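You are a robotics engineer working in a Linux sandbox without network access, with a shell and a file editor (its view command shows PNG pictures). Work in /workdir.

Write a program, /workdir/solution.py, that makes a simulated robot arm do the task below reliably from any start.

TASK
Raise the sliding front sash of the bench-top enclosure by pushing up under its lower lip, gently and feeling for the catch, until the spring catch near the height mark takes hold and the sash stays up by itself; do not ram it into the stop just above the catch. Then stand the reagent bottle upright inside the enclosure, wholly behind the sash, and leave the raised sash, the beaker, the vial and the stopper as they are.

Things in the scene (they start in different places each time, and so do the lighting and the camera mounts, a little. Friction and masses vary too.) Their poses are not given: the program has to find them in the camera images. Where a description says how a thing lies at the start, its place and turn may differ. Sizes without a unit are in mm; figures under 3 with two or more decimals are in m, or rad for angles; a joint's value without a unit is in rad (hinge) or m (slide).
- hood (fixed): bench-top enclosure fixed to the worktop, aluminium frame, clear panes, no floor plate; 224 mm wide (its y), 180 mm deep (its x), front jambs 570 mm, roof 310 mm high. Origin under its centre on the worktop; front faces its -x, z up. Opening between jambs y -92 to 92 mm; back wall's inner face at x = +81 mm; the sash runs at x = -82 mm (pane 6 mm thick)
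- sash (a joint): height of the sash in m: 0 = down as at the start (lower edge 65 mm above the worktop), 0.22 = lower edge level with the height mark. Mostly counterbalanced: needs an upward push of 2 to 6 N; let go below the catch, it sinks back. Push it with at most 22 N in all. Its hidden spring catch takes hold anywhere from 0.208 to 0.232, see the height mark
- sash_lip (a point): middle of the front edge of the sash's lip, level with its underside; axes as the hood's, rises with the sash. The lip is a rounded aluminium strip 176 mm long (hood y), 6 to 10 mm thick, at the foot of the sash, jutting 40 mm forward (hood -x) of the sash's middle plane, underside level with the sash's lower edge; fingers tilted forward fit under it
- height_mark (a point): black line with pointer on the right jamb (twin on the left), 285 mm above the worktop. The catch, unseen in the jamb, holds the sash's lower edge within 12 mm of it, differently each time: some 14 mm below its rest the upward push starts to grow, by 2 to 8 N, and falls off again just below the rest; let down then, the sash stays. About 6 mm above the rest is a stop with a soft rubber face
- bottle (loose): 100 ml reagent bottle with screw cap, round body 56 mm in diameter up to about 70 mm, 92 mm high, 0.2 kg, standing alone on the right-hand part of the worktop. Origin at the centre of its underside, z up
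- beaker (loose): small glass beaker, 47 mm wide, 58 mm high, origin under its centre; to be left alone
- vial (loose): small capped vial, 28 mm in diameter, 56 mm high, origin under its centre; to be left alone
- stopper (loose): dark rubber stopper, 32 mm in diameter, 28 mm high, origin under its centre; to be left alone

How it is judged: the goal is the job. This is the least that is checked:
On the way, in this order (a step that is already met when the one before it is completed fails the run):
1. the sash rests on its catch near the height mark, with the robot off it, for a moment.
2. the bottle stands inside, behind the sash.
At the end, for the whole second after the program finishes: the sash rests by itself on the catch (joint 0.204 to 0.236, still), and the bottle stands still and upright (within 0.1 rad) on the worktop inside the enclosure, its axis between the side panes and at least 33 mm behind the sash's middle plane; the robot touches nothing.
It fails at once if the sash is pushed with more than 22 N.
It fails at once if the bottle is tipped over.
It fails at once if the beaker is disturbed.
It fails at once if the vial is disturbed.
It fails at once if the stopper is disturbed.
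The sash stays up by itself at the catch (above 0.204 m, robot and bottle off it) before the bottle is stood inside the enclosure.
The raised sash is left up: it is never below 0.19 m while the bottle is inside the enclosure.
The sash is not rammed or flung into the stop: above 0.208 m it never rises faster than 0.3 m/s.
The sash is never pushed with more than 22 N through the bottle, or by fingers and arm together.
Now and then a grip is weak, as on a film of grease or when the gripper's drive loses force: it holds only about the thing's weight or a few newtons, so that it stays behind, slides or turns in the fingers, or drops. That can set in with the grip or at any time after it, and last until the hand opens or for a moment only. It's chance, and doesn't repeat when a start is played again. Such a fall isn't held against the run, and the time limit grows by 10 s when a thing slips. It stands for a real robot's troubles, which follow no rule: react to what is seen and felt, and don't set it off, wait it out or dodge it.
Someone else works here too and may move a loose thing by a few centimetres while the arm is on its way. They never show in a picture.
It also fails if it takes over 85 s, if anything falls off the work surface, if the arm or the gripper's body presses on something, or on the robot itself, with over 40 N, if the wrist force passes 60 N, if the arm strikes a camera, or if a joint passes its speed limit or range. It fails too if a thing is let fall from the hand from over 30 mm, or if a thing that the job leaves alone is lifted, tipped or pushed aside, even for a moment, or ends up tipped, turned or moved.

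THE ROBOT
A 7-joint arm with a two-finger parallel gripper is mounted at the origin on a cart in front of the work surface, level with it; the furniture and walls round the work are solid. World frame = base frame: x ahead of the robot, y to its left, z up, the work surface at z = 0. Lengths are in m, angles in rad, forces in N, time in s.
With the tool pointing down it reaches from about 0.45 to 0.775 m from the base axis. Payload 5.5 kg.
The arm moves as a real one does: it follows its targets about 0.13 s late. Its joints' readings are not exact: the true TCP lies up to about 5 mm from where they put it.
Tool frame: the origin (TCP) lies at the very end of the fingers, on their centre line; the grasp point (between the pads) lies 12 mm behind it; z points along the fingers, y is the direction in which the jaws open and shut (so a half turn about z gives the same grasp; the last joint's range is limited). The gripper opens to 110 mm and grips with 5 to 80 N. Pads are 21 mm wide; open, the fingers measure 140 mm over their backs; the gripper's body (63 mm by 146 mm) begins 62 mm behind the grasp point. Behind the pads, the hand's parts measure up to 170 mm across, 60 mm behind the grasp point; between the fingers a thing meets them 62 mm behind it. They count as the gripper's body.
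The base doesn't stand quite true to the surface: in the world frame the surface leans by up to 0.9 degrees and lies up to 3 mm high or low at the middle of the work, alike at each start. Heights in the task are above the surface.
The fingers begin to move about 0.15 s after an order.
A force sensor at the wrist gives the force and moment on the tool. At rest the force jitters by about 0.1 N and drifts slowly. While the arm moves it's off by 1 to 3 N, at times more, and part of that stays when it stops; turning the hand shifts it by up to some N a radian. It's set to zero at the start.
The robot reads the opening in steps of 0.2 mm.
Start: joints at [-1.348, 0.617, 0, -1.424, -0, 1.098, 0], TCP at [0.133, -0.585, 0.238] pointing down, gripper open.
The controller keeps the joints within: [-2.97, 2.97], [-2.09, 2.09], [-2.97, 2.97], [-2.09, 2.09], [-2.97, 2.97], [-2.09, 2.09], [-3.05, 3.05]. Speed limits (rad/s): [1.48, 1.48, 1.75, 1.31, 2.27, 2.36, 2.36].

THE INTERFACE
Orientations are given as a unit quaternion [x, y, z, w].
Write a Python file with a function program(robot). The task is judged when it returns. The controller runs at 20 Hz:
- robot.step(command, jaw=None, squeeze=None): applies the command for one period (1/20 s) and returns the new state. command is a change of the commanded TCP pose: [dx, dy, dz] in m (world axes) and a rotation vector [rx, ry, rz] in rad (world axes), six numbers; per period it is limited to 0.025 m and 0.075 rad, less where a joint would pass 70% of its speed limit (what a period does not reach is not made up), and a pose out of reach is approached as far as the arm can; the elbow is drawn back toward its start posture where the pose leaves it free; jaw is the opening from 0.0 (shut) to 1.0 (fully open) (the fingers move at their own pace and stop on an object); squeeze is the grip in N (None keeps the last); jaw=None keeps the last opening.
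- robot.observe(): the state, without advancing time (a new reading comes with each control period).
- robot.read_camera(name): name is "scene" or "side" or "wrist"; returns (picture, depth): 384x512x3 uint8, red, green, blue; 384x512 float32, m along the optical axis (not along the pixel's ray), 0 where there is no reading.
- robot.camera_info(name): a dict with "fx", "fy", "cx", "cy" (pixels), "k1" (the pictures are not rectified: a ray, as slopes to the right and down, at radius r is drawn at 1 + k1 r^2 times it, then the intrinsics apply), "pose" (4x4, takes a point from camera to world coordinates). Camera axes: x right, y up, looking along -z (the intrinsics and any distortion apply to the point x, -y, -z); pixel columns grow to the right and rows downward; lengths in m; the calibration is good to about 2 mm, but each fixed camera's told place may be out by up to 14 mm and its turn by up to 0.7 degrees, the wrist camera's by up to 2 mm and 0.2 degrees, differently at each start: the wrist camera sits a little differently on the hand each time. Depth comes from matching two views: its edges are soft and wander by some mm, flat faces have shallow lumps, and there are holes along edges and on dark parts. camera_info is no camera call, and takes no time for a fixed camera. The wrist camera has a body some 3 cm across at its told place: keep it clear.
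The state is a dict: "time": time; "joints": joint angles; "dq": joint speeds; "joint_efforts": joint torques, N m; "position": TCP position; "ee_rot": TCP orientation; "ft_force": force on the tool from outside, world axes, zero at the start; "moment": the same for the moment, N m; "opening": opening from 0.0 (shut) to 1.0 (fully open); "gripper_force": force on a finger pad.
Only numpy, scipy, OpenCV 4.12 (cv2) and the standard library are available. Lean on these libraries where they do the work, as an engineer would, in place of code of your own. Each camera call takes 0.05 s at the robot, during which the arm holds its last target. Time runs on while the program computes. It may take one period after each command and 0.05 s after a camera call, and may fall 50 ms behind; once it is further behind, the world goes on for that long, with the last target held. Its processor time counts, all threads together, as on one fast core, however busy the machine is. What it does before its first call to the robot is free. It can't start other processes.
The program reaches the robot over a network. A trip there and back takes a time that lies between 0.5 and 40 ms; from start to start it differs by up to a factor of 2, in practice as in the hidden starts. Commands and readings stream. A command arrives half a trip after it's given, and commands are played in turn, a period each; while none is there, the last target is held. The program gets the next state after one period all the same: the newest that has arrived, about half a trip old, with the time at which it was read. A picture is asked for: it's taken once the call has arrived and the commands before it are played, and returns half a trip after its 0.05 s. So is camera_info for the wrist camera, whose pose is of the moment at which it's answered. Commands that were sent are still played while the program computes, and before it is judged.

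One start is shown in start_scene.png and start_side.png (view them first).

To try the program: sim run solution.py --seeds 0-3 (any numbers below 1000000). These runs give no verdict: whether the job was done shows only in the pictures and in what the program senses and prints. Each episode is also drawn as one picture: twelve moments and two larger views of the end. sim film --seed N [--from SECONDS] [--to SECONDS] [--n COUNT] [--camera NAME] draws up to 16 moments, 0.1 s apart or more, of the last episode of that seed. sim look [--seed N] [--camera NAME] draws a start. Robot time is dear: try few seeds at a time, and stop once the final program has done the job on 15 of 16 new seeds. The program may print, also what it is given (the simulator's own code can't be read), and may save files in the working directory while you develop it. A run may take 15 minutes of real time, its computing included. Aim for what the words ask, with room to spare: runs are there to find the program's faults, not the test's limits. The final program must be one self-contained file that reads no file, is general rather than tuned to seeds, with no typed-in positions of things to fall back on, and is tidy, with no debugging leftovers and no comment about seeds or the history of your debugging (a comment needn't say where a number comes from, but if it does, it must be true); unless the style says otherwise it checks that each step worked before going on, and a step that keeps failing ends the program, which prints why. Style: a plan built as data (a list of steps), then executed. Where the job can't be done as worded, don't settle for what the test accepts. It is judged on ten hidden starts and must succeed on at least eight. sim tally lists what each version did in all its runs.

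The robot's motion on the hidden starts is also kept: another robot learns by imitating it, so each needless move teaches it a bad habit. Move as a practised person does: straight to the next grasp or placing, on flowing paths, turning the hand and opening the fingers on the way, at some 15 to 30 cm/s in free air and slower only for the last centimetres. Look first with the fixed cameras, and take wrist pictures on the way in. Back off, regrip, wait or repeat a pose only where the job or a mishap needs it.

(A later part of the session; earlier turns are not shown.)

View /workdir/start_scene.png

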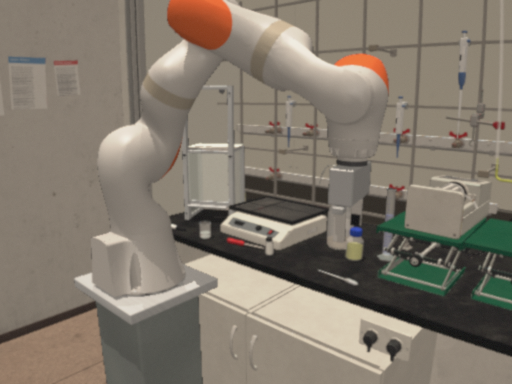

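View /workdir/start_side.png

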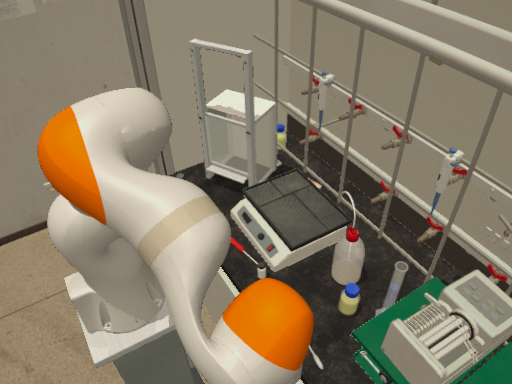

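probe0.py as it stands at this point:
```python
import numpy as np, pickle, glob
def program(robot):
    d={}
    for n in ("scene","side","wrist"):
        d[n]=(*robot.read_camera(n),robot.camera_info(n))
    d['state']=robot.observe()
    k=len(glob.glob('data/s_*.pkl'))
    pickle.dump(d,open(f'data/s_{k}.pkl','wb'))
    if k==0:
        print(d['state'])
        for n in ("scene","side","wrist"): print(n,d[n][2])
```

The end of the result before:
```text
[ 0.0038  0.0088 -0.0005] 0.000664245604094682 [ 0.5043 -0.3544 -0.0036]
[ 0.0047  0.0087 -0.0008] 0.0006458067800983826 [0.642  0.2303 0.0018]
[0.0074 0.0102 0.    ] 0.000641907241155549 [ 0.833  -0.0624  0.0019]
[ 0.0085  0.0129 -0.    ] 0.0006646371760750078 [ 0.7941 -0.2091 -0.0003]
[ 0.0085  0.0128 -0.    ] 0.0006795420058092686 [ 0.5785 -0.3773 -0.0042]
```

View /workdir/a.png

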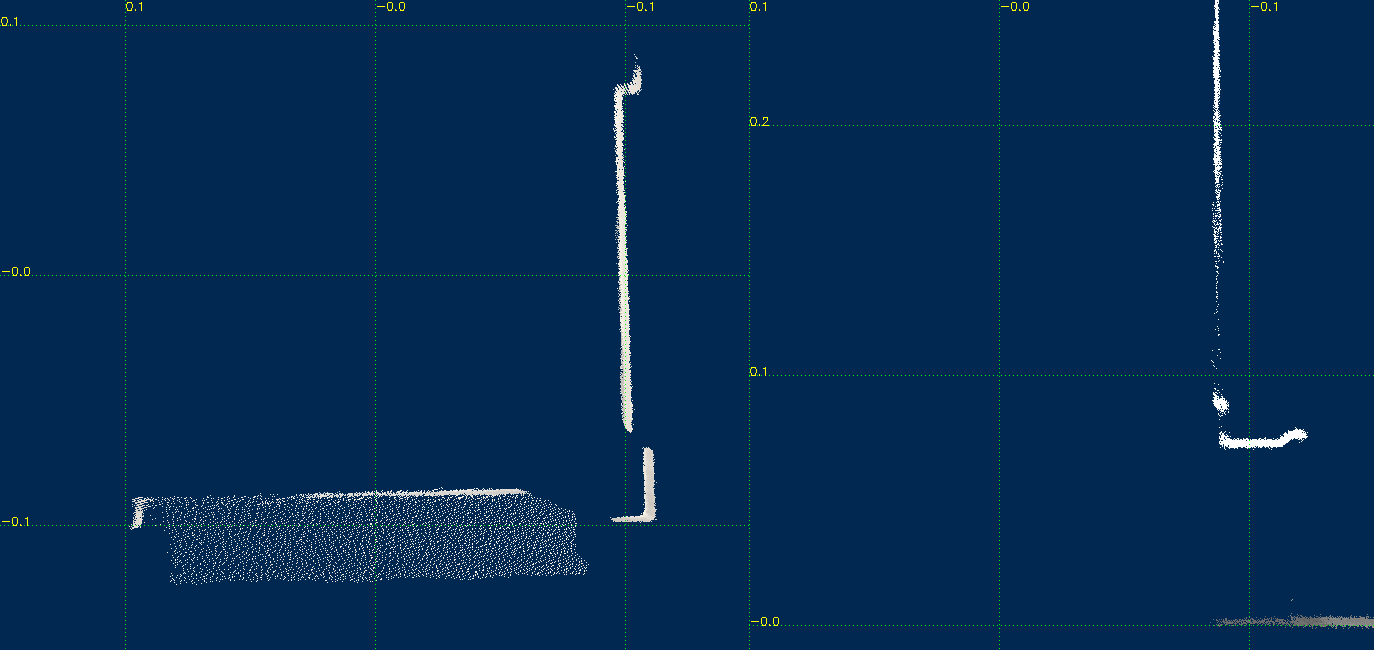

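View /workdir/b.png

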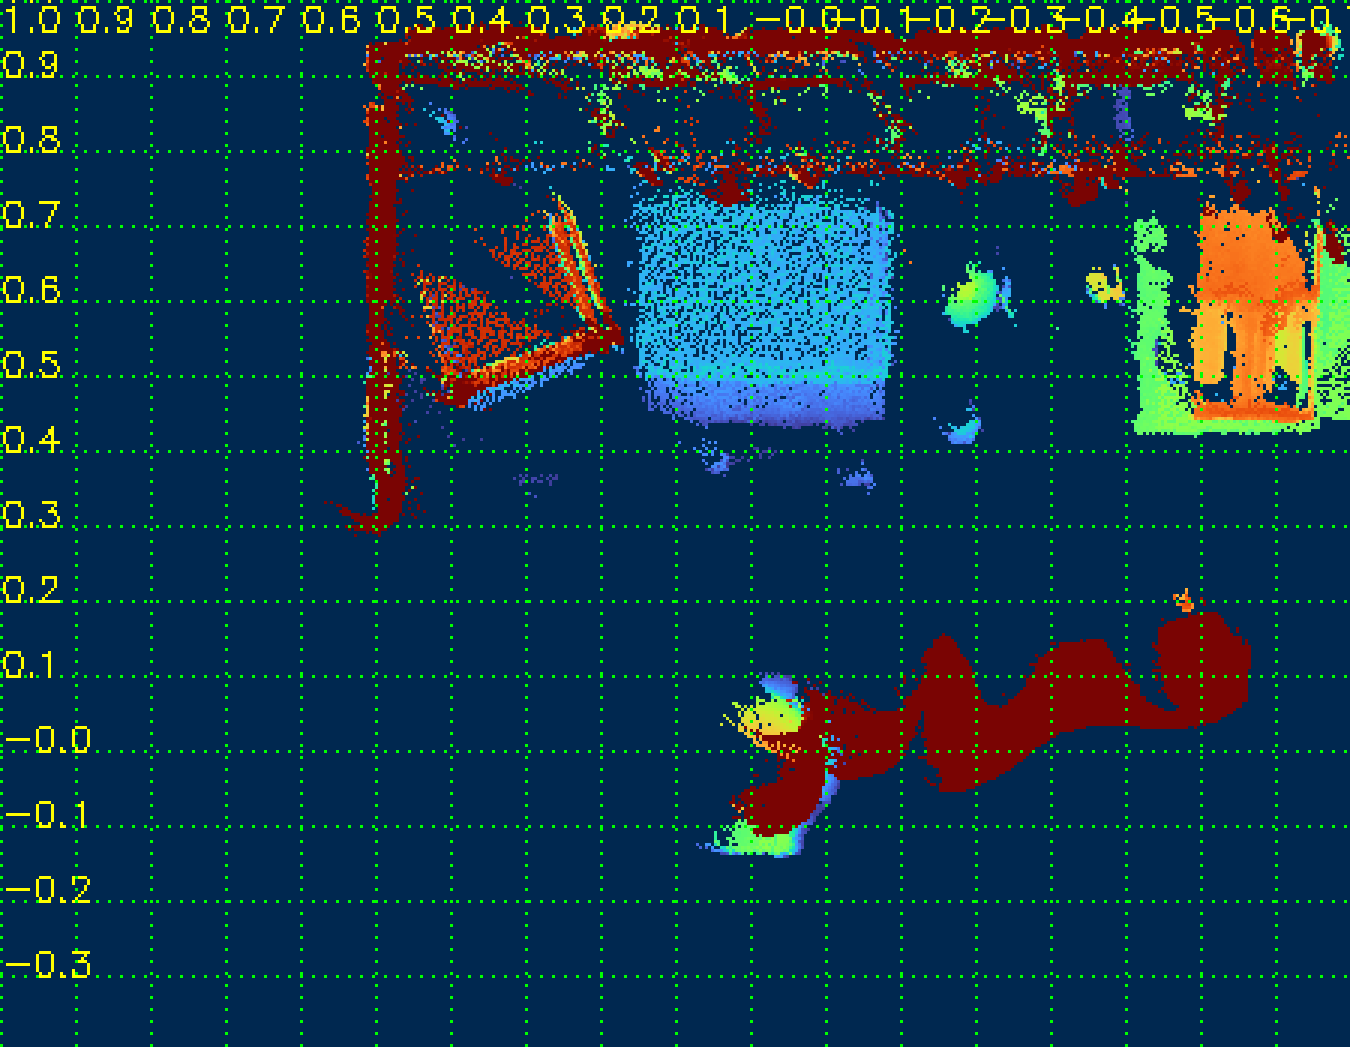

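```bash
cd /workdir; cat > opt0.py <<'E'
import numpy as np,time
from scipy.spatial.transform import Rotation as Ro
from scipy.optimize import least_squares
np.set_printoptions(precision=3,suppress=True,linewidth=200)
def spheres(gap):
    S=[(0,s*(gap/2+.0075),z,.012) for s in(-1,1) for z in(-.01,-.035,-.06)]
    S+=[(x,y,z,.012) for x in(-.018,.018) for y in(-.063,.063) for z in(-.084,-.11,-.137)]
    S+=[(0,y,-.105,.033) for y in(-.035,0,.035)]
    S+=[(0,0,-.19,.052),(0,0,-.24,.066),(0,0,-.284,.082),(-.07,0,-.138,.022)]
    return np.array(S)
def rot(a): return Ro.from_euler('ZYZ',np.c_[a[:,0],np.pi-a[:,1],a[:,2]]).as_matrix()
def box(p,lo,hi):
    d=np.maximum(np.array(lo)-p,p-np.array(hi)); return np.linalg.norm(np.maximum(d,0),axis=-1)+np.minimum(d.max(-1),0)
def sdf(p,H):
    c,s=np.cos(H[2]),np.sin(H[2]); h=(p-[H[0],H[1],0])@np.array([[c,-s,0],[s,c,0],[0,0,1]]); h[...,1]=abs(h[...,1])
    D=[box(h,(-.096,.092,-1),(-.068,.112,.57)),box(h,(-.07,.094,-1),(.09,.112,.31)),box(h,(.081,-1e-0,-1),(.09,.112,.31)),box(h,(-.122,-1,.273),(-.08,.09,.285)),box(h,(-.088,-1,.273),(-.07,.1,.57)),
       box(p,(.49,-.15,-1),(.74,.155,.11))-.005,box(p,(.43,-.15,-1),(.5,.155,.075))-.005,box(p,(.3,.49,-1),(1,.6,1)),box(p,(.32,.07,-1),(.41,.18,.06)),box(p,(.32,-.2,-1),(.42,-.06,.06))]
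    return np.min(D,0)
def solve(H,side,th0,wt=.3,N=18,b=(.45,-.29)):
    S=spheres(.056); R0=rot(np.array([[0,th0,0]]))[0]
    B=np.array([(*(R0.T@[0,0,z-.05]+[0,0,-.012]),r) for z,r in((.025,.031),(.06,.03))]); S=np.vstack([S,B])
    c,s=np.cos(H[2]),np.sin(H[2]); hw=lambda x,y:np.array([H[0]+c*x-s*y,H[1]+s*x+c*y])
    K=np.array([[*b,.06,np.arctan2(b[1],b[0])+side*1.1],[.47,-.15,.18,-.3+side*1.2],[.46,.1,.18,.2+side*1.3],[*hw(-.14,0),.09,H[2]+side*.9],[*hw(-.02,0),.06,H[2]]])
    X0=np.array([np.interp(np.linspace(0,4,N),range(5),k) for k in K.T]).T; X0=np.c_[X0,np.full(N,th0),np.zeros(N)]
    def ev(X):
        R=rot(X[:,3:]); tcp=X[:,:3]+.012*R[:,:,2]; P=tcp[:,None]+np.einsum('nij,kj->nki',R,S[:,:3]); W=tcp-.284*R[:,:,2]
        return sdf(P,H)-S[:,3],np.linalg.norm(W-[0,0,.36],axis=1),W
    def dense(X): return np.vstack([X,(X[1:]+X[:-1])/2])
    def res(x):
        X=x.reshape(N,6); cl,re,W=ev(dense(X)); Y=np.c_[X[:,:3],W[:N]*.5,X[:,3:]*.08]
        e=X[-1,:2]-H[:2]; ex,ey=c*e[0]+s*e[1],-s*e[0]+c*e[1]
        return np.r_[np.diff(Y,axis=0).ravel(),2*np.diff(Y,2,axis=0).ravel(),4*np.maximum(.02-cl,0).ravel(),30*np.maximum(.425-re,0),wt*(X[:,4]-th0),wt*X[:,5],
          30*(X[0,:3]-X0[0,:3]),30*(X[[0,-1],4]-th0),30*X[[0,-1],5],30*(X[-1,2]-.06),30*max(0,-.03-ex),.5*ex,.5*ey,10*np.maximum(.06-X[:,2],0)]
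    r=least_squares(res,X0.ravel(),max_nfev=40,x_scale=np.tile([.05,.05,.05,.3,.3,.3],N)); X=r.x.reshape(N,6); cl,re,W=ev(dense(X))
    h=(X[:,:2]-H[:2])@np.array([[c,-s],[s,c]])
    return r.cost,cl.min(),re.min(),abs(X[:,4]-th0).max(),abs(X[:,5]).max(),np.c_[X[:,:2],h,X[:,2],X[:,3]-H[2],X[:,4:],cl[:N].min(1)]
if __name__=='__main__':
  for f in [(.455,.305,.32),(.47,.295,.48),(.495,.285,.56),(.47,.28,.62),(.545,.29,.64),(.52,.29,.32)]:
    H=np.array([f[0]+.082*np.cos(f[2]),f[1]+.082*np.sin(f[2]),f[2]])
    for side in(1,-1):
      for th in (.72,.85):
        o=solve(H,side,th,wt=1); print(f,side,th,np.array(o[:5]))
        if f[0]==.455 and th==.72: print(o[5][8:])
E
OMP_NUM_THREADS=1 python3 opt0.py
```

```text
(0.455, 0.305, 0.32) 1 0.72 [ 0.062 -0.001  0.424  0.044  0.009]
[[ 0.352  0.06  -0.257 -0.201  0.157  2.427  0.72   0.     0.042]
 [ 0.343  0.108 -0.25  -0.152  0.151  2.274  0.72   0.     0.035]
 [ 0.337  0.155 -0.241 -0.105  0.143  2.12   0.72  -0.     0.027]
 [ 0.333  0.198 -0.231 -0.063  0.129  1.965  0.722 -0.     0.017]
 [ 0.334  0.236 -0.218 -0.027  0.108  1.809  0.72  -0.     0.027]
 [ 0.342  0.271 -0.2    0.003  0.085  1.639  0.723  0.     0.023]
 [ 0.361  0.303 -0.172  0.028  0.066  1.44   0.744 -0.001  0.016]
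 [ 0.399  0.334 -0.126  0.046  0.057  1.183  0.764 -0.005  0.005]
 [ 0.451  0.35  -0.072  0.044  0.055  0.802  0.751 -0.009 -0.001]
 [ 0.497  0.342 -0.03   0.021  0.06   0.294  0.72  -0.    -0.001]]
(0.455, 0.305, 0.32) 1 0.85 [0.052 0.006 0.424 0.007 0.013]
(0.455, 0.305, 0.32) -1 0.72 [0.028 0.006 0.425 0.004 0.001]
[[ 0.397  0.042 -0.22  -0.231  0.159 -1.713  0.723 -0.     0.022]
 [ 0.392  0.085 -0.211 -0.189  0.153 -1.595  0.721 -0.     0.028]
 [ 0.39   0.125 -0.2   -0.15   0.147 -1.449  0.72  -0.     0.019]
 [ 0.393  0.163 -0.185 -0.116  0.141 -1.286  0.72  -0.     0.02 ]
 [ 0.402  0.196 -0.167 -0.086  0.132 -1.114  0.72   0.     0.018]
 [ 0.415  0.224 -0.146 -0.064  0.116 -0.937  0.72   0.001  0.023]
 [ 0.432  0.249 -0.121 -0.046  0.098 -0.753  0.721  0.001  0.019]
 [ 0.454  0.272 -0.093 -0.031  0.082 -0.547  0.719  0.     0.021]
 [ 0.478  0.295 -0.063 -0.017  0.07  -0.304  0.721 -0.     0.019]
 [ 0.505  0.319 -0.031 -0.002  0.06  -0.035  0.72  -0.     0.006]]
(0.455, 0.305, 0.32) -1 0.85 [0.025 0.008 0.425 0.002 0.001]
(0.47, 0.295, 0.48) 1 0.72 [0.032 0.006 0.425 0.007 0.002]
(0.47, 0.295, 0.48) 1 0.85 [0.029 0.009 0.425 0.013 0.002]
(0.47, 0.295, 0.48) -1 0.72 [0.027 0.006 0.425 0.003 0.001]
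(0.47, 0.295, 0.48) -1 0.85 [0.023 0.011 0.425 0.006 0.002]
(0.495, 0.285, 0.56) 1 0.72 [0.027 0.006 0.425 0.002 0.   ]
(0.495, 0.285, 0.56) 1 0.85 [0.024 0.013 0.425 0.003 0.   ]
(0.495, 0.285, 0.56) -1 0.72 [0.027 0.006 0.425 0.003 0.001]
(0.495, 0.285, 0.56) -1 0.85 [0.024 0.013 0.425 0.006 0.001]
(0.47, 0.28, 0.62) 1 0.72 [0.029 0.006 0.425 0.003 0.001]
(0.47, 0.28, 0.62) 1 0.85 [0.025 0.01  0.425 0.008 0.001]
(0.47, 0.28, 0.62) -1 0.72 [0.039 0.004 0.424 0.011 0.002]
(0.47, 0.28, 0.62) -1 0.85 [0.032 0.009 0.425 0.018 0.003]
(0.545, 0.29, 0.64) 1 0.72 [0.026 0.006 0.425 0.002 0.001]
(0.545, 0.29, 0.64) 1 0.85 [0.023 0.015 0.425 0.001 0.   ]
(0.545, 0.29, 0.64) -1 0.72 [0.028 0.006 0.425 0.002 0.   ]
(0.545, 0.29, 0.64) -1 0.85 [0.024 0.015 0.425 0.003 0.   ]
(0.52, 0.29, 0.32) 1 0.72 [0.029 0.006 0.425 0.003 0.   ]
(0.52, 0.29, 0.32) 1 0.85 [0.025 0.011 0.425 0.003 0.001]
(0.52, 0.29, 0.32) -1 0.72 [0.026 0.006 0.425 0.002 0.   ]
(0.52, 0.29, 0.32) -1 0.85 [0.021 0.015 0.425 0.002 0.   ]
```

```bash
cd /workdir; cat > base.py <<'E'
"""Raise the enclosure's sash onto its catch, then stand the reagent bottle inside.

A hand pose is six numbers: TCP x, y, z, then yaw, forward tilt and sideways lean.
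The enclosure stands so close that the wrist cannot retreat straight toward the base,
so the hand works from a slant and swings in; paths are optimised for reach and clearance.
"""
from dataclasses import dataclass

import cv2
import numpy as np
from scipy import ndimage
from scipy.interpolate import BSpline
from scipy.optimize import least_squares
from scipy.spatial import cKDTree
from scipy.spatial.transform import Rotation

cv2.setNumThreads(1)

# Robot
DT = 0.05
SHOULDER = np.array([0.0, 0.0, 0.36])
WRIST_TO_TCP = 0.284
MIN_REACH, MAX_REACH = 0.426, 0.78      # shoulder to wrist centre
JOINT_SPEEDS = np.array([1.48, 1.48, 1.75, 1.31, 2.27, 2.36, 2.36])
MAX_GAP = 0.110
PAD_BACK = 0.012                        # TCP to grasp point
PAD_HALF_WIDTH = 0.0105
FLIP = np.diag([-1.0, 1.0, -1.0])       # tool axes when pointing down
UP = np.array([0.0, 0.0, 1.0])

# Enclosure, in its own frame
SASH_X, LIP_X, LIP_Z = -0.082, -0.122, 0.065
FRAME_TOP, FRAME_WIDTH = 0.570, 0.224
CATCH_LOW, CATCH_HIGH = 0.208, 0.232

# Bottle
BODY_RADIUS, BODY_HEIGHT, BOTTLE_HEIGHT, CAP_RADIUS = 0.028, 0.070, 0.092, 0.018

# Motion
FREE_SPEED, CARRY_SPEED, ACCELERATION = 0.29, 0.22, 0.55
MARGIN = 0.03                           # clearance that paths try to keep
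GRASP_TILT, GRASP_HEIGHT, SQUEEZE = 0.87, 0.053, 30.0


class Failure(Exception):
    """A step did not work."""


# ---------------------------------------------------------------- geometry

def orientation(poses):
    """Rotation matrices of one pose or of an array of poses."""
    angles = poses[..., 3:] * [1, -1, -1]
    matrices = Rotation.from_euler("ZYX", angles.reshape(-1, 3)).as_matrix()
    return matrices.reshape(poses.shape[:-1] + (3, 3)) @ FLIP


def make_pose(position, matrix):
    return np.r_[position, Rotation.from_matrix(matrix @ FLIP).as_euler("ZYX") * [1, -1, -1]]


def measured_pose(state):
    return make_pose(state["position"], Rotation.from_quat(state["ee_rot"]).as_matrix())


def wrist_of(poses):
    return poses[..., :3] - WRIST_TO_TCP * orientation(poses)[..., 2]


def reach_of(poses):
    return np.linalg.norm(wrist_of(poses) - SHOULDER, axis=-1)


def box_distance(points, boxes):
    """Signed distance of each point (..., 3) to each box (n, 2, 3)."""
    x, y, z = (np.maximum(boxes[:, 0, i] - points[..., i, None], points[..., i, None] - boxes[:, 1, i])
               for i in range(3))
    outside = np.sqrt(np.maximum(x, 0) ** 2 + np.maximum(y, 0) ** 2 + np.maximum(z, 0) ** 2)
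    return outside + np.minimum(np.maximum(np.maximum(x, y), z), 0)


@dataclass
class Hood:
    origin: np.ndarray
    yaw: float
    sash: float = 0.0

    @property
    def axes(self):
        c, s = np.cos(self.yaw), np.sin(self.yaw)
        return np.array([[c, -s, 0], [s, c, 0], [0, 0, 1]])

    def local(self, points):
        return (points - self.origin) @ self.axes

    def world(self, points):
        return np.asarray(points) @ self.axes.T + self.origin

    def boxes(self):
        """Jamb, side pane, back wall, roof, top bar, sash pane and lip of the left half."""
        edge = LIP_Z + self.sash
        return np.array([[(-0.096, 0.092, -0.1), (-0.068, 0.112, FRAME_TOP)],
                         [(-0.068, 0.095, -0.1), (0.090, 0.099, 0.310)],
                         [(0.081, -0.1, -0.1), (0.090, 0.106, 0.310)],
                         [(-0.068, -0.1, 0.300), (0.090, 0.106, 0.310)],
                         [(-0.096, -0.1, 0.552), (-0.068, 0.112, FRAME_TOP)],
                         [(-0.085, -0.1, edge), (-0.079, 0.092, edge + 0.24)],
                         [(LIP_X, -0.1, edge), (-0.079, 0.088, edge + 0.008)]])

    def distance(self, points):
        local = self.local(points)
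        local[..., 1] = np.abs(local[..., 1])
        return box_distance(local, self.boxes()).min(-1)


@dataclass
class Bottle:
    base: np.ndarray
    axis: np.ndarray

    def moved(self, matrix, shift):
        return Bottle(matrix @ self.base + shift, matrix @ self.axis)

    @property
    def lean(self):
        return np.arccos(np.clip(self.axis[2], -1, 1))

    def distance(self, points):
        """Signed distance to the body and the cap, taken as two cylinders."""
        height = (points - self.base) @ self.axis
        radial = np.linalg.norm(points - self.base - height[..., None] * self.axis, axis=-1)
        parts = []
        for radius, top in ((BODY_RADIUS, BODY_HEIGHT - 0.004), (CAP_RADIUS, BOTTLE_HEIGHT)):
            a, b = radial - radius, np.maximum(-height, height - top)
            parts.append(np.hypot(np.maximum(a, 0), np.maximum(b, 0)) + np.minimum(np.maximum(a, b), 0))
        return np.minimum(*parts)


# ---------------------------------------------------------------- perception

@dataclass
class View:
    """The trustworthy pixels of one picture, as points in the world."""
    points: np.ndarray
    colours: np.ndarray
    eye: np.ndarray


def pixel_rays(info, shape):
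    """Per pixel, the point in camera axes at unit depth."""
    pixels = np.mgrid[:shape[0], :shape[1]][::-1].reshape(2, -1).T.astype(np.float32)
    matrix = np.array([[info["fx"], 0, info["cx"]], [0, info["fy"], info["cy"]], [0, 0, 1]])
    slopes = cv2.undistortPoints(pixels[:, None], matrix, np.array([info["k1"], 0, 0, 0]))[:, 0]
    return np.c_[slopes[:, 0], -slopes[:, 1], -np.ones(len(slopes))].reshape(*shape, 3)


def make_view(picture, depth, rays, pose, stride=1):
    kernel = np.ones((3, 3), np.uint8)
    spread = cv2.dilate(depth, kernel) - cv2.erode(np.where(depth > 0, depth, np.float32(99)), kernel)
    part = np.s_[::stride, ::stride]
    good = ((depth > 0) & (depth < 2.2) & (spread < 0.025 * depth))[part]
    points = (rays[part][good] * depth[part][good, None]) @ pose[:3, :3].T + pose[:3, 3]
    return View(points, picture[part][good], pose[:3, 3])


def levelled(view):
    """The view with a fixed camera's height error taken out, so that the worktop is z = 0."""
    points = view.points
    flat = points[(np.abs(points[:, 2]) < 0.035) & (np.hypot(points[:, 0], points[:, 1]) < 0.9)][::5]
    plane = np.array([0, 0, np.median(flat[:, 2])])
    for tolerance in (0.015, 0.008, 0.005):
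        near = flat[np.abs(flat[:, :2] @ plane[:2] + plane[2] - flat[:, 2]) < tolerance]
        plane = np.linalg.lstsq(np.c_[near[:, :2], np.ones(len(near))], near[:, 2], rcond=None)[0]
    return View(points - np.outer(points[:, :2] @ plane[:2] + plane[2], UP), view.colours, view.eye)


def thinned(points, cell, least=1):
    """The mean point of each cube of that size that holds enough points."""
    keys = np.floor(points / cell).astype(np.int64) @ [1 << 40, 1 << 20, 1]
    _, index, counts = np.unique(keys, return_inverse=True, return_counts=True)
    sums = np.stack([np.bincount(index, points[:, i], len(counts)) for i in range(3)], axis=1)
    return (sums / counts[:, None])[counts >= least]


def clusters(points, cell):
    """Split points into groups that hang together as seen from above."""
    if not len(points):
        return []
    cells = ((points[:, :2] - points[:, :2].min(0)) / cell).astype(int)
    grid = np.zeros(cells.max(0) + 1, bool)
    grid[tuple(cells.T)] = True
    labels, count = ndimage.label(grid, np.ones((3, 3)))
    return [points[labels[tuple(cells.T)] == i + 1] for i in range(count)]


def fit_hood(view, hood, scales):
    """Refine the enclosure's pose on a view; returns it with the number of points that agree."""
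    local = hood.local(view.points)
    near = (np.abs(local[:, 0] + 0.02) < 0.14) & (np.abs(local[:, 1]) < 0.14) & (local[:, 2] < 0.6)
    points = thinned(view.points[near], 0.006)
    floor = points[np.abs(points[:, 2] - hood.origin[2]) < 0.012, 2]
    height = np.median(floor) if len(floor) > 30 else hood.origin[2]
    points = points[points[:, 2] > height + 0.02]
    if len(points) < 60:
        return hood, 0
    points = points[::len(points) // 500 + 1]

    # Only the faces that are turned to the camera can have been seen.
    half = hood.boxes()
    half[:, 0, 1] = np.maximum(half[:, 0, 1], 0)
    mirrored = half.copy()
    mirrored[:, :, 1] = -half[:, ::-1, 1]
    eye, faces = hood.local(view.eye), []
    for box in np.vstack([half, mirrored]):
        for axis in range(3):
            for end, sign in ((0, -1), (1, 1)):
                if sign * (eye[axis] - box[end, axis]) > 0 and box[end, axis] != 0:
                    faces.append(box.copy())
                    faces[-1][:, axis] = box[end, axis]
    faces = np.array(faces)

    def posed(x):
        return Hood(np.array([x[0], x[1], height]), x[2], hood.sash)

    x = start = np.r_[hood.origin[:2], hood.yaw]
    for scale in scales:
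        nearest = faces[box_distance(posed(x).local(points), faces).argmin(1)]

        def misfit(x):
            local = posed(x).local(points)
            return np.r_[np.linalg.norm(local - np.clip(local, nearest[:, 0], nearest[:, 1]), axis=1),
                         (x - start) * [0.1, 0.1, 0.01]]

        x = least_squares(misfit, x, loss="cauchy", f_scale=scale, x_scale=[1, 1, 8], max_nfev=4).x
    return posed(x), int((misfit(x) < 2 * scales[-1]).sum())


def find_hood(view):
    """Find the enclosure by the free-standing bar that tops its front frame."""
    points = view.points
    level = points[(np.abs(points[:, 2] - FRAME_TOP + 0.012) < 0.022) & (np.hypot(*points[:, :2].T) < 0.9)]
    best = None, 0
    for bar in clusters(level, 0.015):
        if len(bar) < 20:
            continue
        centre, size, angle = cv2.minAreaRect(bar[:, :2].astype(np.float32))
        if not (0.7 * FRAME_WIDTH < max(size) < 1.25 * FRAME_WIDTH and min(size) < 0.07):
            continue
        yaw = np.radians(angle) + (np.pi / 2 if size[0] > size[1] else 0)
        inward = np.array([np.cos(yaw), np.sin(yaw)])
        inward *= np.sign(inward @ centre)
        guess = Hood(np.r_[centre - SASH_X * inward, 0.0], np.arctan2(inward[1], inward[0]))
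        best = max(best, fit_hood(view, guess, (0.012, 0.008, 0.005)), key=lambda fit: fit[1])
    return best


def cap_blue(colours):
    red, green, blue = colours.astype(int).T
    return (blue > 1.45 * red + 8) & (blue > 1.3 * green + 5)


def find_caps(view):
    """Groups of blue points of the size of the bottle's cap, low over the worktop and in reach."""
    blue = view.points[cap_blue(view.colours)]
    blue = blue[(blue[:, 2] < 0.3) & (blue[:, 2] > -0.01) & (np.hypot(blue[:, 0], blue[:, 1]) < 0.85)]
    return [cap for cap in clusters(blue, 0.01) if len(cap) >= 8 and np.ptp(cap, axis=0).max() < 0.07]


# ---------------------------------------------------------------- planning

def hand_spheres(gap, held=None):
    """Rows of x, y, z, radius in tool axes that cover the hand, the wrist and what is held."""
    spheres = [(0, side * (gap / 2 + 0.0075), z, 0.011) for side in (-1, 1) for z in (-0.008, -0.03, -0.052)]
    spheres += [(0, side * (gap / 2 + 0.018), -0.076, 0.012) for side in (-1, 1)]
    spheres += [(x, y, z, 0.012) for x in (-0.016, 0.021) for y in (-0.063, 0.063) for z in (-0.085, -0.111, -0.137)]
    spheres += [(0.002, y, -0.103, 0.033) for y in (-0.033, 0, 0.033)]
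    spheres += [(0, 0, -0.19, 0.052), (0, 0, -0.24, 0.064), (0, 0, -WRIST_TO_TCP, 0.082), (-0.07, 0, -0.138, 0.022)]
    if held is not None:
        spheres += [(*(held.base + height * held.axis), radius) for height, radius in ((0.018, 0.033), (0.062, 0.031))]
    return np.array(spheres)


class Clearance:
    """Room between the hand and the enclosure, the clutter and, if given, the standing bottle."""

    def __init__(self, spheres, hood, clutter, bottle=None):
        self.spheres, self.hood, self.clutter, self.bottle = spheres, hood, clutter, bottle

    def centres(self, poses):
        return poses[..., None, :3] + self.spheres[:, :3] @ np.swapaxes(orientation(poses), -1, -2)

    def nearest_clutter(self, centres):
        index = self.clutter.query(centres, distance_upper_bound=0.13, eps=0.05)[1]
        return self.clutter.data[np.minimum(index, self.clutter.n - 1)]

    def at(self, centres, nearest):
        room = np.minimum(np.linalg.norm(centres - nearest, axis=-1), self.hood.distance(centres))
        if self.bottle is not None:
            room = np.minimum(room, self.bottle.distance(centres))
        return room - self.spheres[:, 3]

    def __call__(self, poses):
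        centres = self.centres(poses)
        return self.at(centres, self.nearest_clutter(centres))


def spline_basis(controls, samples):
    knots = np.r_[0, 0, 0, np.linspace(0, 1, controls - 2), 1, 1, 1]
    return BSpline.design_matrix(np.linspace(0, 1, samples), knots, 3).toarray()


def path_lengths(path):
    """Distance along a path, counting whichever moves most: fingers, wrist or turning."""
    steps = np.diff(np.c_[path[:, :3], 0.9 * wrist_of(path), 0.3 * path[:, 3:]], axis=0)
    return np.r_[0, np.cumsum(np.linalg.norm(steps.reshape(-1, 3, 3), axis=2).max(1) + 1e-9)]


def resampled(path, count):
    lengths = path_lengths(path)
    return np.array([np.interp(np.linspace(0, lengths[-1], count), lengths, column) for column in path.T]).T


def optimise_path(guess, clearance, leaving=None, arriving=None, upright=False, effort=25):
    """Bend a rough path, ends kept, into a short smooth one that stays in reach and clear.

    leaving and arriving are directions (pose changes per metre) at the ends; with upright
    the hand keeps its tilt, so that the bottle in it stays upright.
    """
    count, samples = 10, 36
    basis = spline_basis(count, samples)
    guess = resampled(np.asarray(guess), samples)
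    controls = np.linalg.lstsq(basis, guess, rcond=None)[0]
    controls[[0, -1]] = guess[[0, -1]]
    length = path_lengths(guess)[-1]
    free = np.ones((count, 6), bool)
    free[[0, -1]] = False
    lead = length / (3 * (count - 3))
    if leaving is not None:
        controls[1], free[1] = controls[0] + lead * leaving, False
    if arriving is not None:
        controls[-2], free[-2] = controls[-1] - min(lead, 0.012) * arriving, False
    if upright:
        free[:, 4:] = False
    weights = np.diag([1, 1, 1, 0.14, 0.2, 0.2]) * 0.6 / np.sqrt(length + 0.1)
    smooth = np.kron(np.vstack([np.diff(basis, axis=0), 4 * np.diff(basis, 2, axis=0)]), weights)
    smooth = np.linalg.qr(smooth, mode="r")
    nudge = 1e-4

    def unpacked(x):
        controls[free] = x
        return basis @ controls

    def penalties(poses, centres, nearest):
        room = np.minimum(clearance.at(centres, nearest), centres[..., 2] - clearance.spheres[:, 3])
        reach = reach_of(poses)[..., None]
        return np.concatenate([60 * np.maximum(MARGIN - room, 0) ** 2,
                               12 * np.maximum(np.maximum(MIN_REACH - reach, reach - MAX_REACH), 0)], axis=-1)

    last = {}

    def residuals(x):
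        poses = unpacked(x)
        centres = clearance.centres(poses)
        last["nearest"] = clearance.nearest_clutter(centres)
        last["penalties"] = penalties(poses, centres, last["nearest"])
        return np.r_[smooth @ controls.ravel(), last["penalties"].ravel()]

    def jacobian(x):
        poses = unpacked(x) + nudge * np.eye(6)[:, None]
        slopes = (penalties(poses, clearance.centres(poses), last["nearest"]) - last["penalties"]) / nudge
        rows = np.einsum("dsk,sc->skcd", slopes, basis).reshape(-1, count * 6)
        return np.vstack([smooth, rows])[:, free.ravel()]

    scale = np.tile([0.02, 0.02, 0.02, 0.12, 0.12, 0.12], (count, 1))[free]
    origin = controls[free].copy()
    fit = least_squares(lambda x: residuals(origin + x), np.zeros(len(origin)), lambda x: jacobian(origin + x),
                        x_scale=scale, max_nfev=effort, ftol=3e-3)
    controls[free] = origin + fit.x
    return spline_basis(count, 120) @ controls


def swung(poses, side):
    """The poses, yawed to one side (-1: pointing right) as far as the wrist needs to be in reach."""
    poses = np.array(poses)
    for _ in range(60):
        short = reach_of(poses) < MIN_REACH + 0.004
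        if not short.any():
            break
        poses[short, 3] += 0.04 * side
    return poses


def lifting_pose(hood, clearance, previous=None):
    """The pose just under the lip, with the flattest fingers that can go straight up from there."""
    tilt, lean, offset = (a.ravel() for a in np.meshgrid(
        np.arange(0.45, 0.86, 0.04), np.arange(-0.2, 0.61, 0.08), np.arange(-0.05, 0.051, 0.025)))
    overlap, gap = 0.016, 0.009
    local = np.c_[LIP_X + overlap - PAD_HALF_WIDTH * np.cos(tilt), offset,
                  LIP_Z - gap - overlap / np.tan(tilt) - PAD_HALF_WIDTH * np.sin(tilt)]
    poses = np.c_[hood.world(local), np.full(len(tilt), hood.yaw), tilt, lean]
    slack = np.linalg.norm(wrist_of(poses)[:, :2], axis=1) - MIN_REACH
    score = tilt - 0.3 * np.abs(lean) - 1.5 * np.abs(offset) + 40 * np.minimum(slack, 0)
    if previous is not None:
        score -= 0.3 * np.abs(poses[:, 4:] - previous[4:]).sum(1) + 2 * np.linalg.norm(poses[:, :2] - previous[:2], axis=1)
    best = np.argsort(-score)[:80]
    room = clearance(poses[best])[:, 6:].min(1)      # the fingers are meant to be close
    return poses[best[np.argmax(score[best] + 25 * np.minimum(room - 0.018, 0))]]


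# ---------------------------------------------------------------- the arm

class Arm:
    """Sends poses, follows paths at a comfortable pace and takes wrist pictures."""

    def __init__(self, robot):
        self.robot = robot
        self.state = robot.observe()
        self.pose = measured_pose(self.state)
        self.speed, self.heading = 0.0, None
        self.jaw, self.squeeze = None, None
        self.lens = robot.camera_info("wrist")
        self.mount = np.linalg.inv(self.frame(self.pose)) @ self.lens["pose"]
        self.rays = None

    @staticmethod
    def frame(pose):
        return np.block([[orientation(pose), pose[:3, None]], [np.array([0, 0, 0, 1.0])]])

    @property
    def force(self):
        return np.asarray(self.state["ft_force"])

    @property
    def gap(self):
        return self.state["opening"] * MAX_GAP

    def send(self, pose):
        turn = Rotation.from_matrix(orientation(pose) @ orientation(self.pose).T).as_rotvec()
        self.state = self.robot.step(np.r_[pose[:3] - self.pose[:3], turn], jaw=self.jaw, squeeze=self.squeeze)
        self.pose = np.array(pose)

    def rise(self, distance):
        self.send(self.pose + [0, 0, distance, 0, 0, 0])

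    def hold(self, periods):
        self.speed, self.heading = 0.0, None
        for _ in range(periods):
            self.send(self.pose)

    def follow(self, path, top_speed, room=None, end_speed=0.0):
        """Move along a path, slower in bends and tight places; yields what is left of it each period."""
        lengths = path_lengths(path)
        steps = np.diff(lengths)
        tangents = np.diff(path * [1, 1, 1, 0.2, 0.2, 0.2], axis=0) / steps[:, None]
        bend = np.r_[0, np.linalg.norm(np.diff(tangents, axis=0), axis=1) / steps[1:], 0]
        limit = np.minimum(top_speed, np.sqrt(ACCELERATION / (bend + 1e-6)).clip(0.04))
        if room is not None:
            limit = np.minimum(limit, np.interp(room, [0.006, 0.024], [0.08, FREE_SPEED]))
        limit[-1] = end_speed
        for i in reversed(range(len(steps))):
            limit[i] = min(limit[i], np.sqrt(limit[i + 1] ** 2 + 2 * 0.7 * ACCELERATION * steps[i]))
        done = 0.0
        while done < lengths[-1]:
            allowed = np.interp(done + self.speed * DT / 2, lengths, limit)
            strain = np.max(np.abs(self.state["dq"]) / JOINT_SPEEDS)
            change = ACCELERATION * DT * np.clip((0.55 - strain) / 0.08, -1, 1)
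            self.speed = max(min(self.speed + change, allowed), 0.015)
            done = min(done + self.speed * DT, lengths[-1])
            i = min(np.searchsorted(lengths, done), len(steps)) - 1
            self.heading = (path[i + 1] - path[i]) / steps[i]
            self.send(path[i] + self.heading * (done - lengths[i]))
            yield np.vstack([self.pose, path[i + 1:]]), lengths[-1] - done
        self.speed, self.heading = end_speed, None

    def snap(self):
        """Take a wrist picture; develop() turns it into a view."""
        before = self.robot.observe()
        picture, depth = self.robot.read_camera("wrist")
        return picture, depth, before, self.robot.observe()

    def develop(self, shot):
        picture, depth, before, after = shot
        if self.rays is None:
            self.rays = pixel_rays(self.lens, depth.shape)
        pose = (measured_pose(before) + measured_pose(after)) / 2
        view = make_view(picture, depth, self.rays, self.frame(pose) @ self.mount, stride=3)
        tool = (view.points - pose[:3]) @ orientation(pose)
        finger = np.abs(np.abs(tool[:, 1]) - after["opening"] * MAX_GAP / 2 - 0.009) < 0.013
        own = (finger & (np.abs(tool[:, 0]) < 0.016) & (tool[:, 2] < 0.012)) | (
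            (np.abs(tool[:, 0]) < 0.03) & (tool[:, 2] < -0.058))
        return View(view.points[~own], view.colours[~own], view.eye)
E
cat > t1.py <<'E'
import pickle,time
from base import *
np.set_printoptions(precision=3,suppress=True,linewidth=200)
for k in range(12):
    d=pickle.load(open(f'data/s_{k}.pkl','rb')); V=[];H=[]
    for n in ('scene','side'):
        rgb,dep,info=d[n]; t=time.time(); r=pixel_rays(info,dep.shape); t1=time.time(); v=levelled(make_view(rgb,dep,r,info['pose'])); t2=time.time(); h,c=find_hood(v); t3=time.time()
        print(k,n,h and np.r_[h.origin,h.yaw],c,[(len(c),np.median(c,0)) for c in find_caps(v)],np.array([t1-t,t2-t1,t3-t2])); V.append(v);H.append(h)
    h=H[1]; P=np.vstack([v.points for v in V]); P=P[(P[:,0]>.28)&(P[:,0]<.85)&(P[:,2]>.02)&(P[:,2]<.65)&(abs(P[:,1])<.75)]; l=h.local(P); P=P[~((abs(l[:,0]+.015)<.135)&(abs(l[:,1])<.135))]
    P=thinned(P,.01,2); cl=Clearance(hand_spheres(0),h,cKDTree(P)); t=time.time(); g=lifting_pose(h,cl); t1=time.time()
    s=measured_pose(d['state']); 
    guess=s+np.linspace(0,1,12)[:,None]*(g-s); u=np.linspace(0,1,12); b=np.interp(u,[0,1],[np.arctan2(*p[1::-1]) for p in(s,g)]); r=np.interp(u,[0,.3,.85,1],[.6,.5,.47,np.hypot(*g[:2])]); guess[:,0],guess[:,1]=r*np.cos(b),r*np.sin(b); guess[:,2]=np.interp(u,[0,.75,1],[s[2],.19,g[2]])
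    p=optimise_path(swung(guess,-1),cl); t2=time.time()
    print('   ',len(P),g,h.local(g[:3]),cl(g)[6:].min(),cl(p).min(),reach_of(p).min(),t1-t,t2-t1)
    if k in(0,11): print(np.c_[p,cl(p).min(1),reach_of(p),path_lengths(p)][::7])
E
OMP_NUM_THREADS=1 python3 t1.py
```

```text
0 scene [-0.074 -0.207  0.002 -2.769] 161 [(44, array([ 0.43 , -0.289,  0.094]))] [0.058 0.063 0.041]
0 side [0.591 0.329 0.001 0.342] 421 [] [0.084 0.046 0.04 ]
    8298 [0.476 0.315 0.035 0.342 0.85  0.36 ] [-0.113  0.025  0.034] 0.024620024568226175 0.006355325226867423 0.42545687313681424 0.0084991455078125 0.16826343536376953
[[ 0.133 -0.585  0.237 -1.348  0.002  0.     0.794  0.621  0.   ]
 [ 0.185 -0.547  0.234 -1.253  0.049  0.02   0.723  0.586  0.067]
 [ 0.235 -0.507  0.23  -1.176  0.096  0.04   0.653  0.554  0.133]
 [ 0.28  -0.461  0.227 -1.07   0.146  0.061  0.581  0.521  0.2  ]
 [ 0.32  -0.409  0.223 -0.945  0.198  0.084  0.507  0.487  0.266]
 [ 0.357 -0.356  0.219 -0.85   0.251  0.106  0.435  0.457  0.332]
 [ 0.391 -0.303  0.215 -0.816  0.304  0.13   0.119  0.438  0.396]
 [ 0.42  -0.25   0.211 -0.817  0.357  0.153  0.115  0.428  0.462]
 [ 0.444 -0.196  0.207 -0.821  0.41   0.176  0.116  0.425  0.527]
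 [ 0.462 -0.138  0.202 -0.809  0.465  0.199  0.1    0.427  0.593]
 [ 0.471 -0.078  0.197 -0.77   0.52   0.223  0.093  0.428  0.659]
 [ 0.473 -0.017  0.19  -0.698  0.577  0.247  0.066  0.428  0.725]
 [ 0.468  0.042  0.175 -0.598  0.632  0.271  0.059  0.427  0.791]
 [ 0.462  0.097  0.149 -0.471  0.683  0.295  0.048  0.426  0.854]
 [ 0.456  0.148  0.115 -0.31   0.729  0.317  0.042  0.426  0.916]
 [ 0.453  0.199  0.08  -0.107  0.773  0.335  0.041  0.426  0.98 ]
 [ 0.456  0.254  0.051  0.124  0.815  0.349  0.023  0.431  1.051]
 [ 0.476  0.315  0.035  0.342  0.85   0.36   0.006  0.452  1.12 ]]
1 scene [-0.055 -0.2    0.001 -2.556] 145 [(47, array([ 0.442, -0.273,  0.093]))] [0.045 0.037 0.019]
1 side [0.616 0.329 0.    0.375] 446 [(108, array([ 0.469, -0.266,  0.098]))] [0.057 0.023 0.023]
    8815 [0.502 0.311 0.034 0.375 0.85  0.36 ] [-0.113  0.025  0.034] 0.024620024568226238 0.006355325226867482 0.4258921233053125 0.00421452522277832 0.11268043518066406
2 scene None 0 [] [0.023 0.025 0.003]
2 side [0.578 0.321 0.002 0.535] 440 [(109, array([ 0.521, -0.361,  0.101]))] [0.035 0.041 0.04 ]
    8237 [0.455 0.307 0.034 0.535 0.77  0.6  ] [-0.114  0.05   0.032] 0.02238034967481844 0.005771264711864808 0.4257753702615416 0.009391069412231445 0.14298653602600098
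3 scene [-0.075 -0.197  0.001 -2.811] 151 [(31, array([ 0.504, -0.311,  0.095]))] [0.04  0.039 0.034]
3 side [0.602 0.357 0.001 0.667] 340 [(110, array([ 0.506, -0.325,  0.1  ]))] [0.038 0.041 0.04 ]
    7648 [ 0.512  0.286  0.031  0.667  0.69  -0.2  ] [-0.114  0.     0.03 ] 0.020974477726937207 0.005272054892949116 0.42511434658354963 0.01025533676147461 0.3538978099822998
4 scene [-0.08  -0.198  0.001 -2.695] 163 [(44, array([ 0.433, -0.31 ,  0.094]))] [0.035 0.035 0.037]
4 side [0.603 0.338 0.001 0.373] 424 [(109, array([ 0.451, -0.314,  0.101]))] [0.037 0.045 0.045]
    8161 [0.489 0.321 0.035 0.373 0.85  0.36 ] [-0.113  0.025  0.034] 0.02462002456822623 0.00635532522686752 0.42582493067345667 0.007654666900634766 0.10721302032470703
5 scene [-0.073 -0.194  0.001 -2.701] 157 [(64, array([ 0.416, -0.281,  0.095]))] [0.035 0.043 0.041]
5 side [0.608 0.358 0.001 0.445] 388 [(66, array([ 0.422, -0.275,  0.102]))] [0.032 0.042 0.042]
    8281 [0.495 0.332 0.035 0.445 0.85  0.36 ] [-0.113  0.025  0.034] 0.02462002456822619 0.006355325226867482 0.4257734436348403 0.009671926498413086 0.13695454597473145
6 scene [-0.078 -0.191  0.001 -2.756] 150 [] [0.042 0.042 0.047]
6 side [0.555 0.323 0.002 0.456] 445 [(128, array([ 0.461, -0.387,  0.1  ]))] [0.039 0.066 0.046]
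    8237 [0.432 0.318 0.036 0.456 0.85  0.6  ] [-0.113  0.05   0.034] 0.024278067880273254 0.006350820918318734 0.4256177775153962 0.007913351058959961 0.13319778442382812
7 scene None 0 [] [0.037 0.037 0.007]
7 side [0.596 0.373 0.001 0.418] 357 [(99, array([ 0.506, -0.325,  0.1  ]))] [0.035 0.037 0.037]
    7664 [0.483 0.35  0.035 0.418 0.85  0.28 ] [-0.113  0.025  0.034] 0.026785128526647783 0.006268135907761187 0.4255739689590779 0.008090496063232422 0.12534546852111816
8 scene [-0.059 -0.198  0.001 -2.685] 152 [(54, array([ 0.418, -0.311,  0.096]))] [0.024 0.019 0.018]
8 side [0.587 0.35  0.    0.61 ] 354 [(29, array([ 0.425, -0.317,  0.105]))] [0.021 0.022 0.023]
    8173 [0.465 0.326 0.033 0.61  0.81  0.6  ] [-0.113  0.05   0.033] 0.023353432395757847 0.006032921786453798 0.4255454909687133 0.004060506820678711 0.0529026985168457
9 scene [-0.09  -0.195  0.001 -2.788] 159 [(53, array([ 0.394, -0.263,  0.095]))] [0.022 0.021 0.023]
9 side [ 0.611  0.342 -0.     0.618] 380 [] [0.023 0.022 0.024]
    8691 [0.49  0.317 0.034 0.618 0.85  0.6  ] [-0.113  0.05   0.034] 0.024278067880273254 0.006350820918318661 0.4256883324726062 0.004572868347167969 0.05408883094787598
10 scene [-0.063 -0.203  0.    -2.65 ] 131 [(50, array([ 0.401, -0.299,  0.097]))] [0.022 0.02  0.02 ]
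10 side [ 0.588  0.349 -0.001  0.393] 464 [] [0.023 0.02  0.021]
    8459 [0.474 0.329 0.033 0.393 0.85  0.36 ] [-0.113  0.025  0.034] 0.024620024568226203 0.006355325226867433 0.42583235534398794 0.004053354263305664 0.08481264114379883
11 scene None 0 [] [0.021 0.017 0.003]
11 side [0.533 0.337 0.003 0.35 ] 407 [(97, array([ 0.526, -0.364,  0.1  ]))] [0.021 0.021 0.021]
    8214 [0.418 0.322 0.037 0.35  0.85  0.52 ] [-0.113  0.025  0.034] 0.017590681089319514 0.006445129900994079 0.4258194701834415 0.0037631988525390625 0.09923601150512695
[[ 0.133 -0.585  0.238 -1.348  0.002 -0.     0.776  0.621  0.   ]
 [ 0.181 -0.546  0.234 -1.259  0.048  0.028  0.705  0.583  0.068]
 [ 0.228 -0.505  0.231 -1.171  0.095  0.056  0.635  0.549  0.135]
 [ 0.272 -0.46   0.227 -1.079  0.142  0.085  0.564  0.517  0.201]
 [ 0.312 -0.412  0.224 -0.984  0.191  0.114  0.493  0.487  0.267]
 [ 0.349 -0.36   0.22  -0.895  0.24   0.146  0.42   0.461  0.333]
 [ 0.383 -0.307  0.217 -0.816  0.288  0.18   0.347  0.442  0.399]
 [ 0.414 -0.253  0.214 -0.747  0.335  0.213  0.276  0.431  0.464]
 [ 0.441 -0.198  0.209 -0.686  0.377  0.242  0.117  0.427  0.526]
 [ 0.46  -0.142  0.205 -0.629  0.417  0.271  0.105  0.426  0.587]
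 [ 0.469 -0.084  0.198 -0.57   0.46   0.311  0.077  0.426  0.651]
 [ 0.466 -0.023  0.19  -0.502  0.507  0.365  0.025  0.426  0.72 ]
 [ 0.454  0.037  0.175 -0.417  0.558  0.421  0.019  0.426  0.793]
 [ 0.437  0.096  0.151 -0.308  0.611  0.465  0.019  0.426  0.866]
 [ 0.419  0.152  0.119 -0.168  0.668  0.493  0.04   0.426  0.939]
 [ 0.403  0.206  0.085  0.006  0.73   0.504  0.034  0.426  1.008]
 [ 0.399  0.261  0.055  0.194  0.795  0.506  0.022  0.433  1.071]
 [ 0.418  0.322  0.037  0.35   0.85   0.52   0.006  0.466  1.138]]
```

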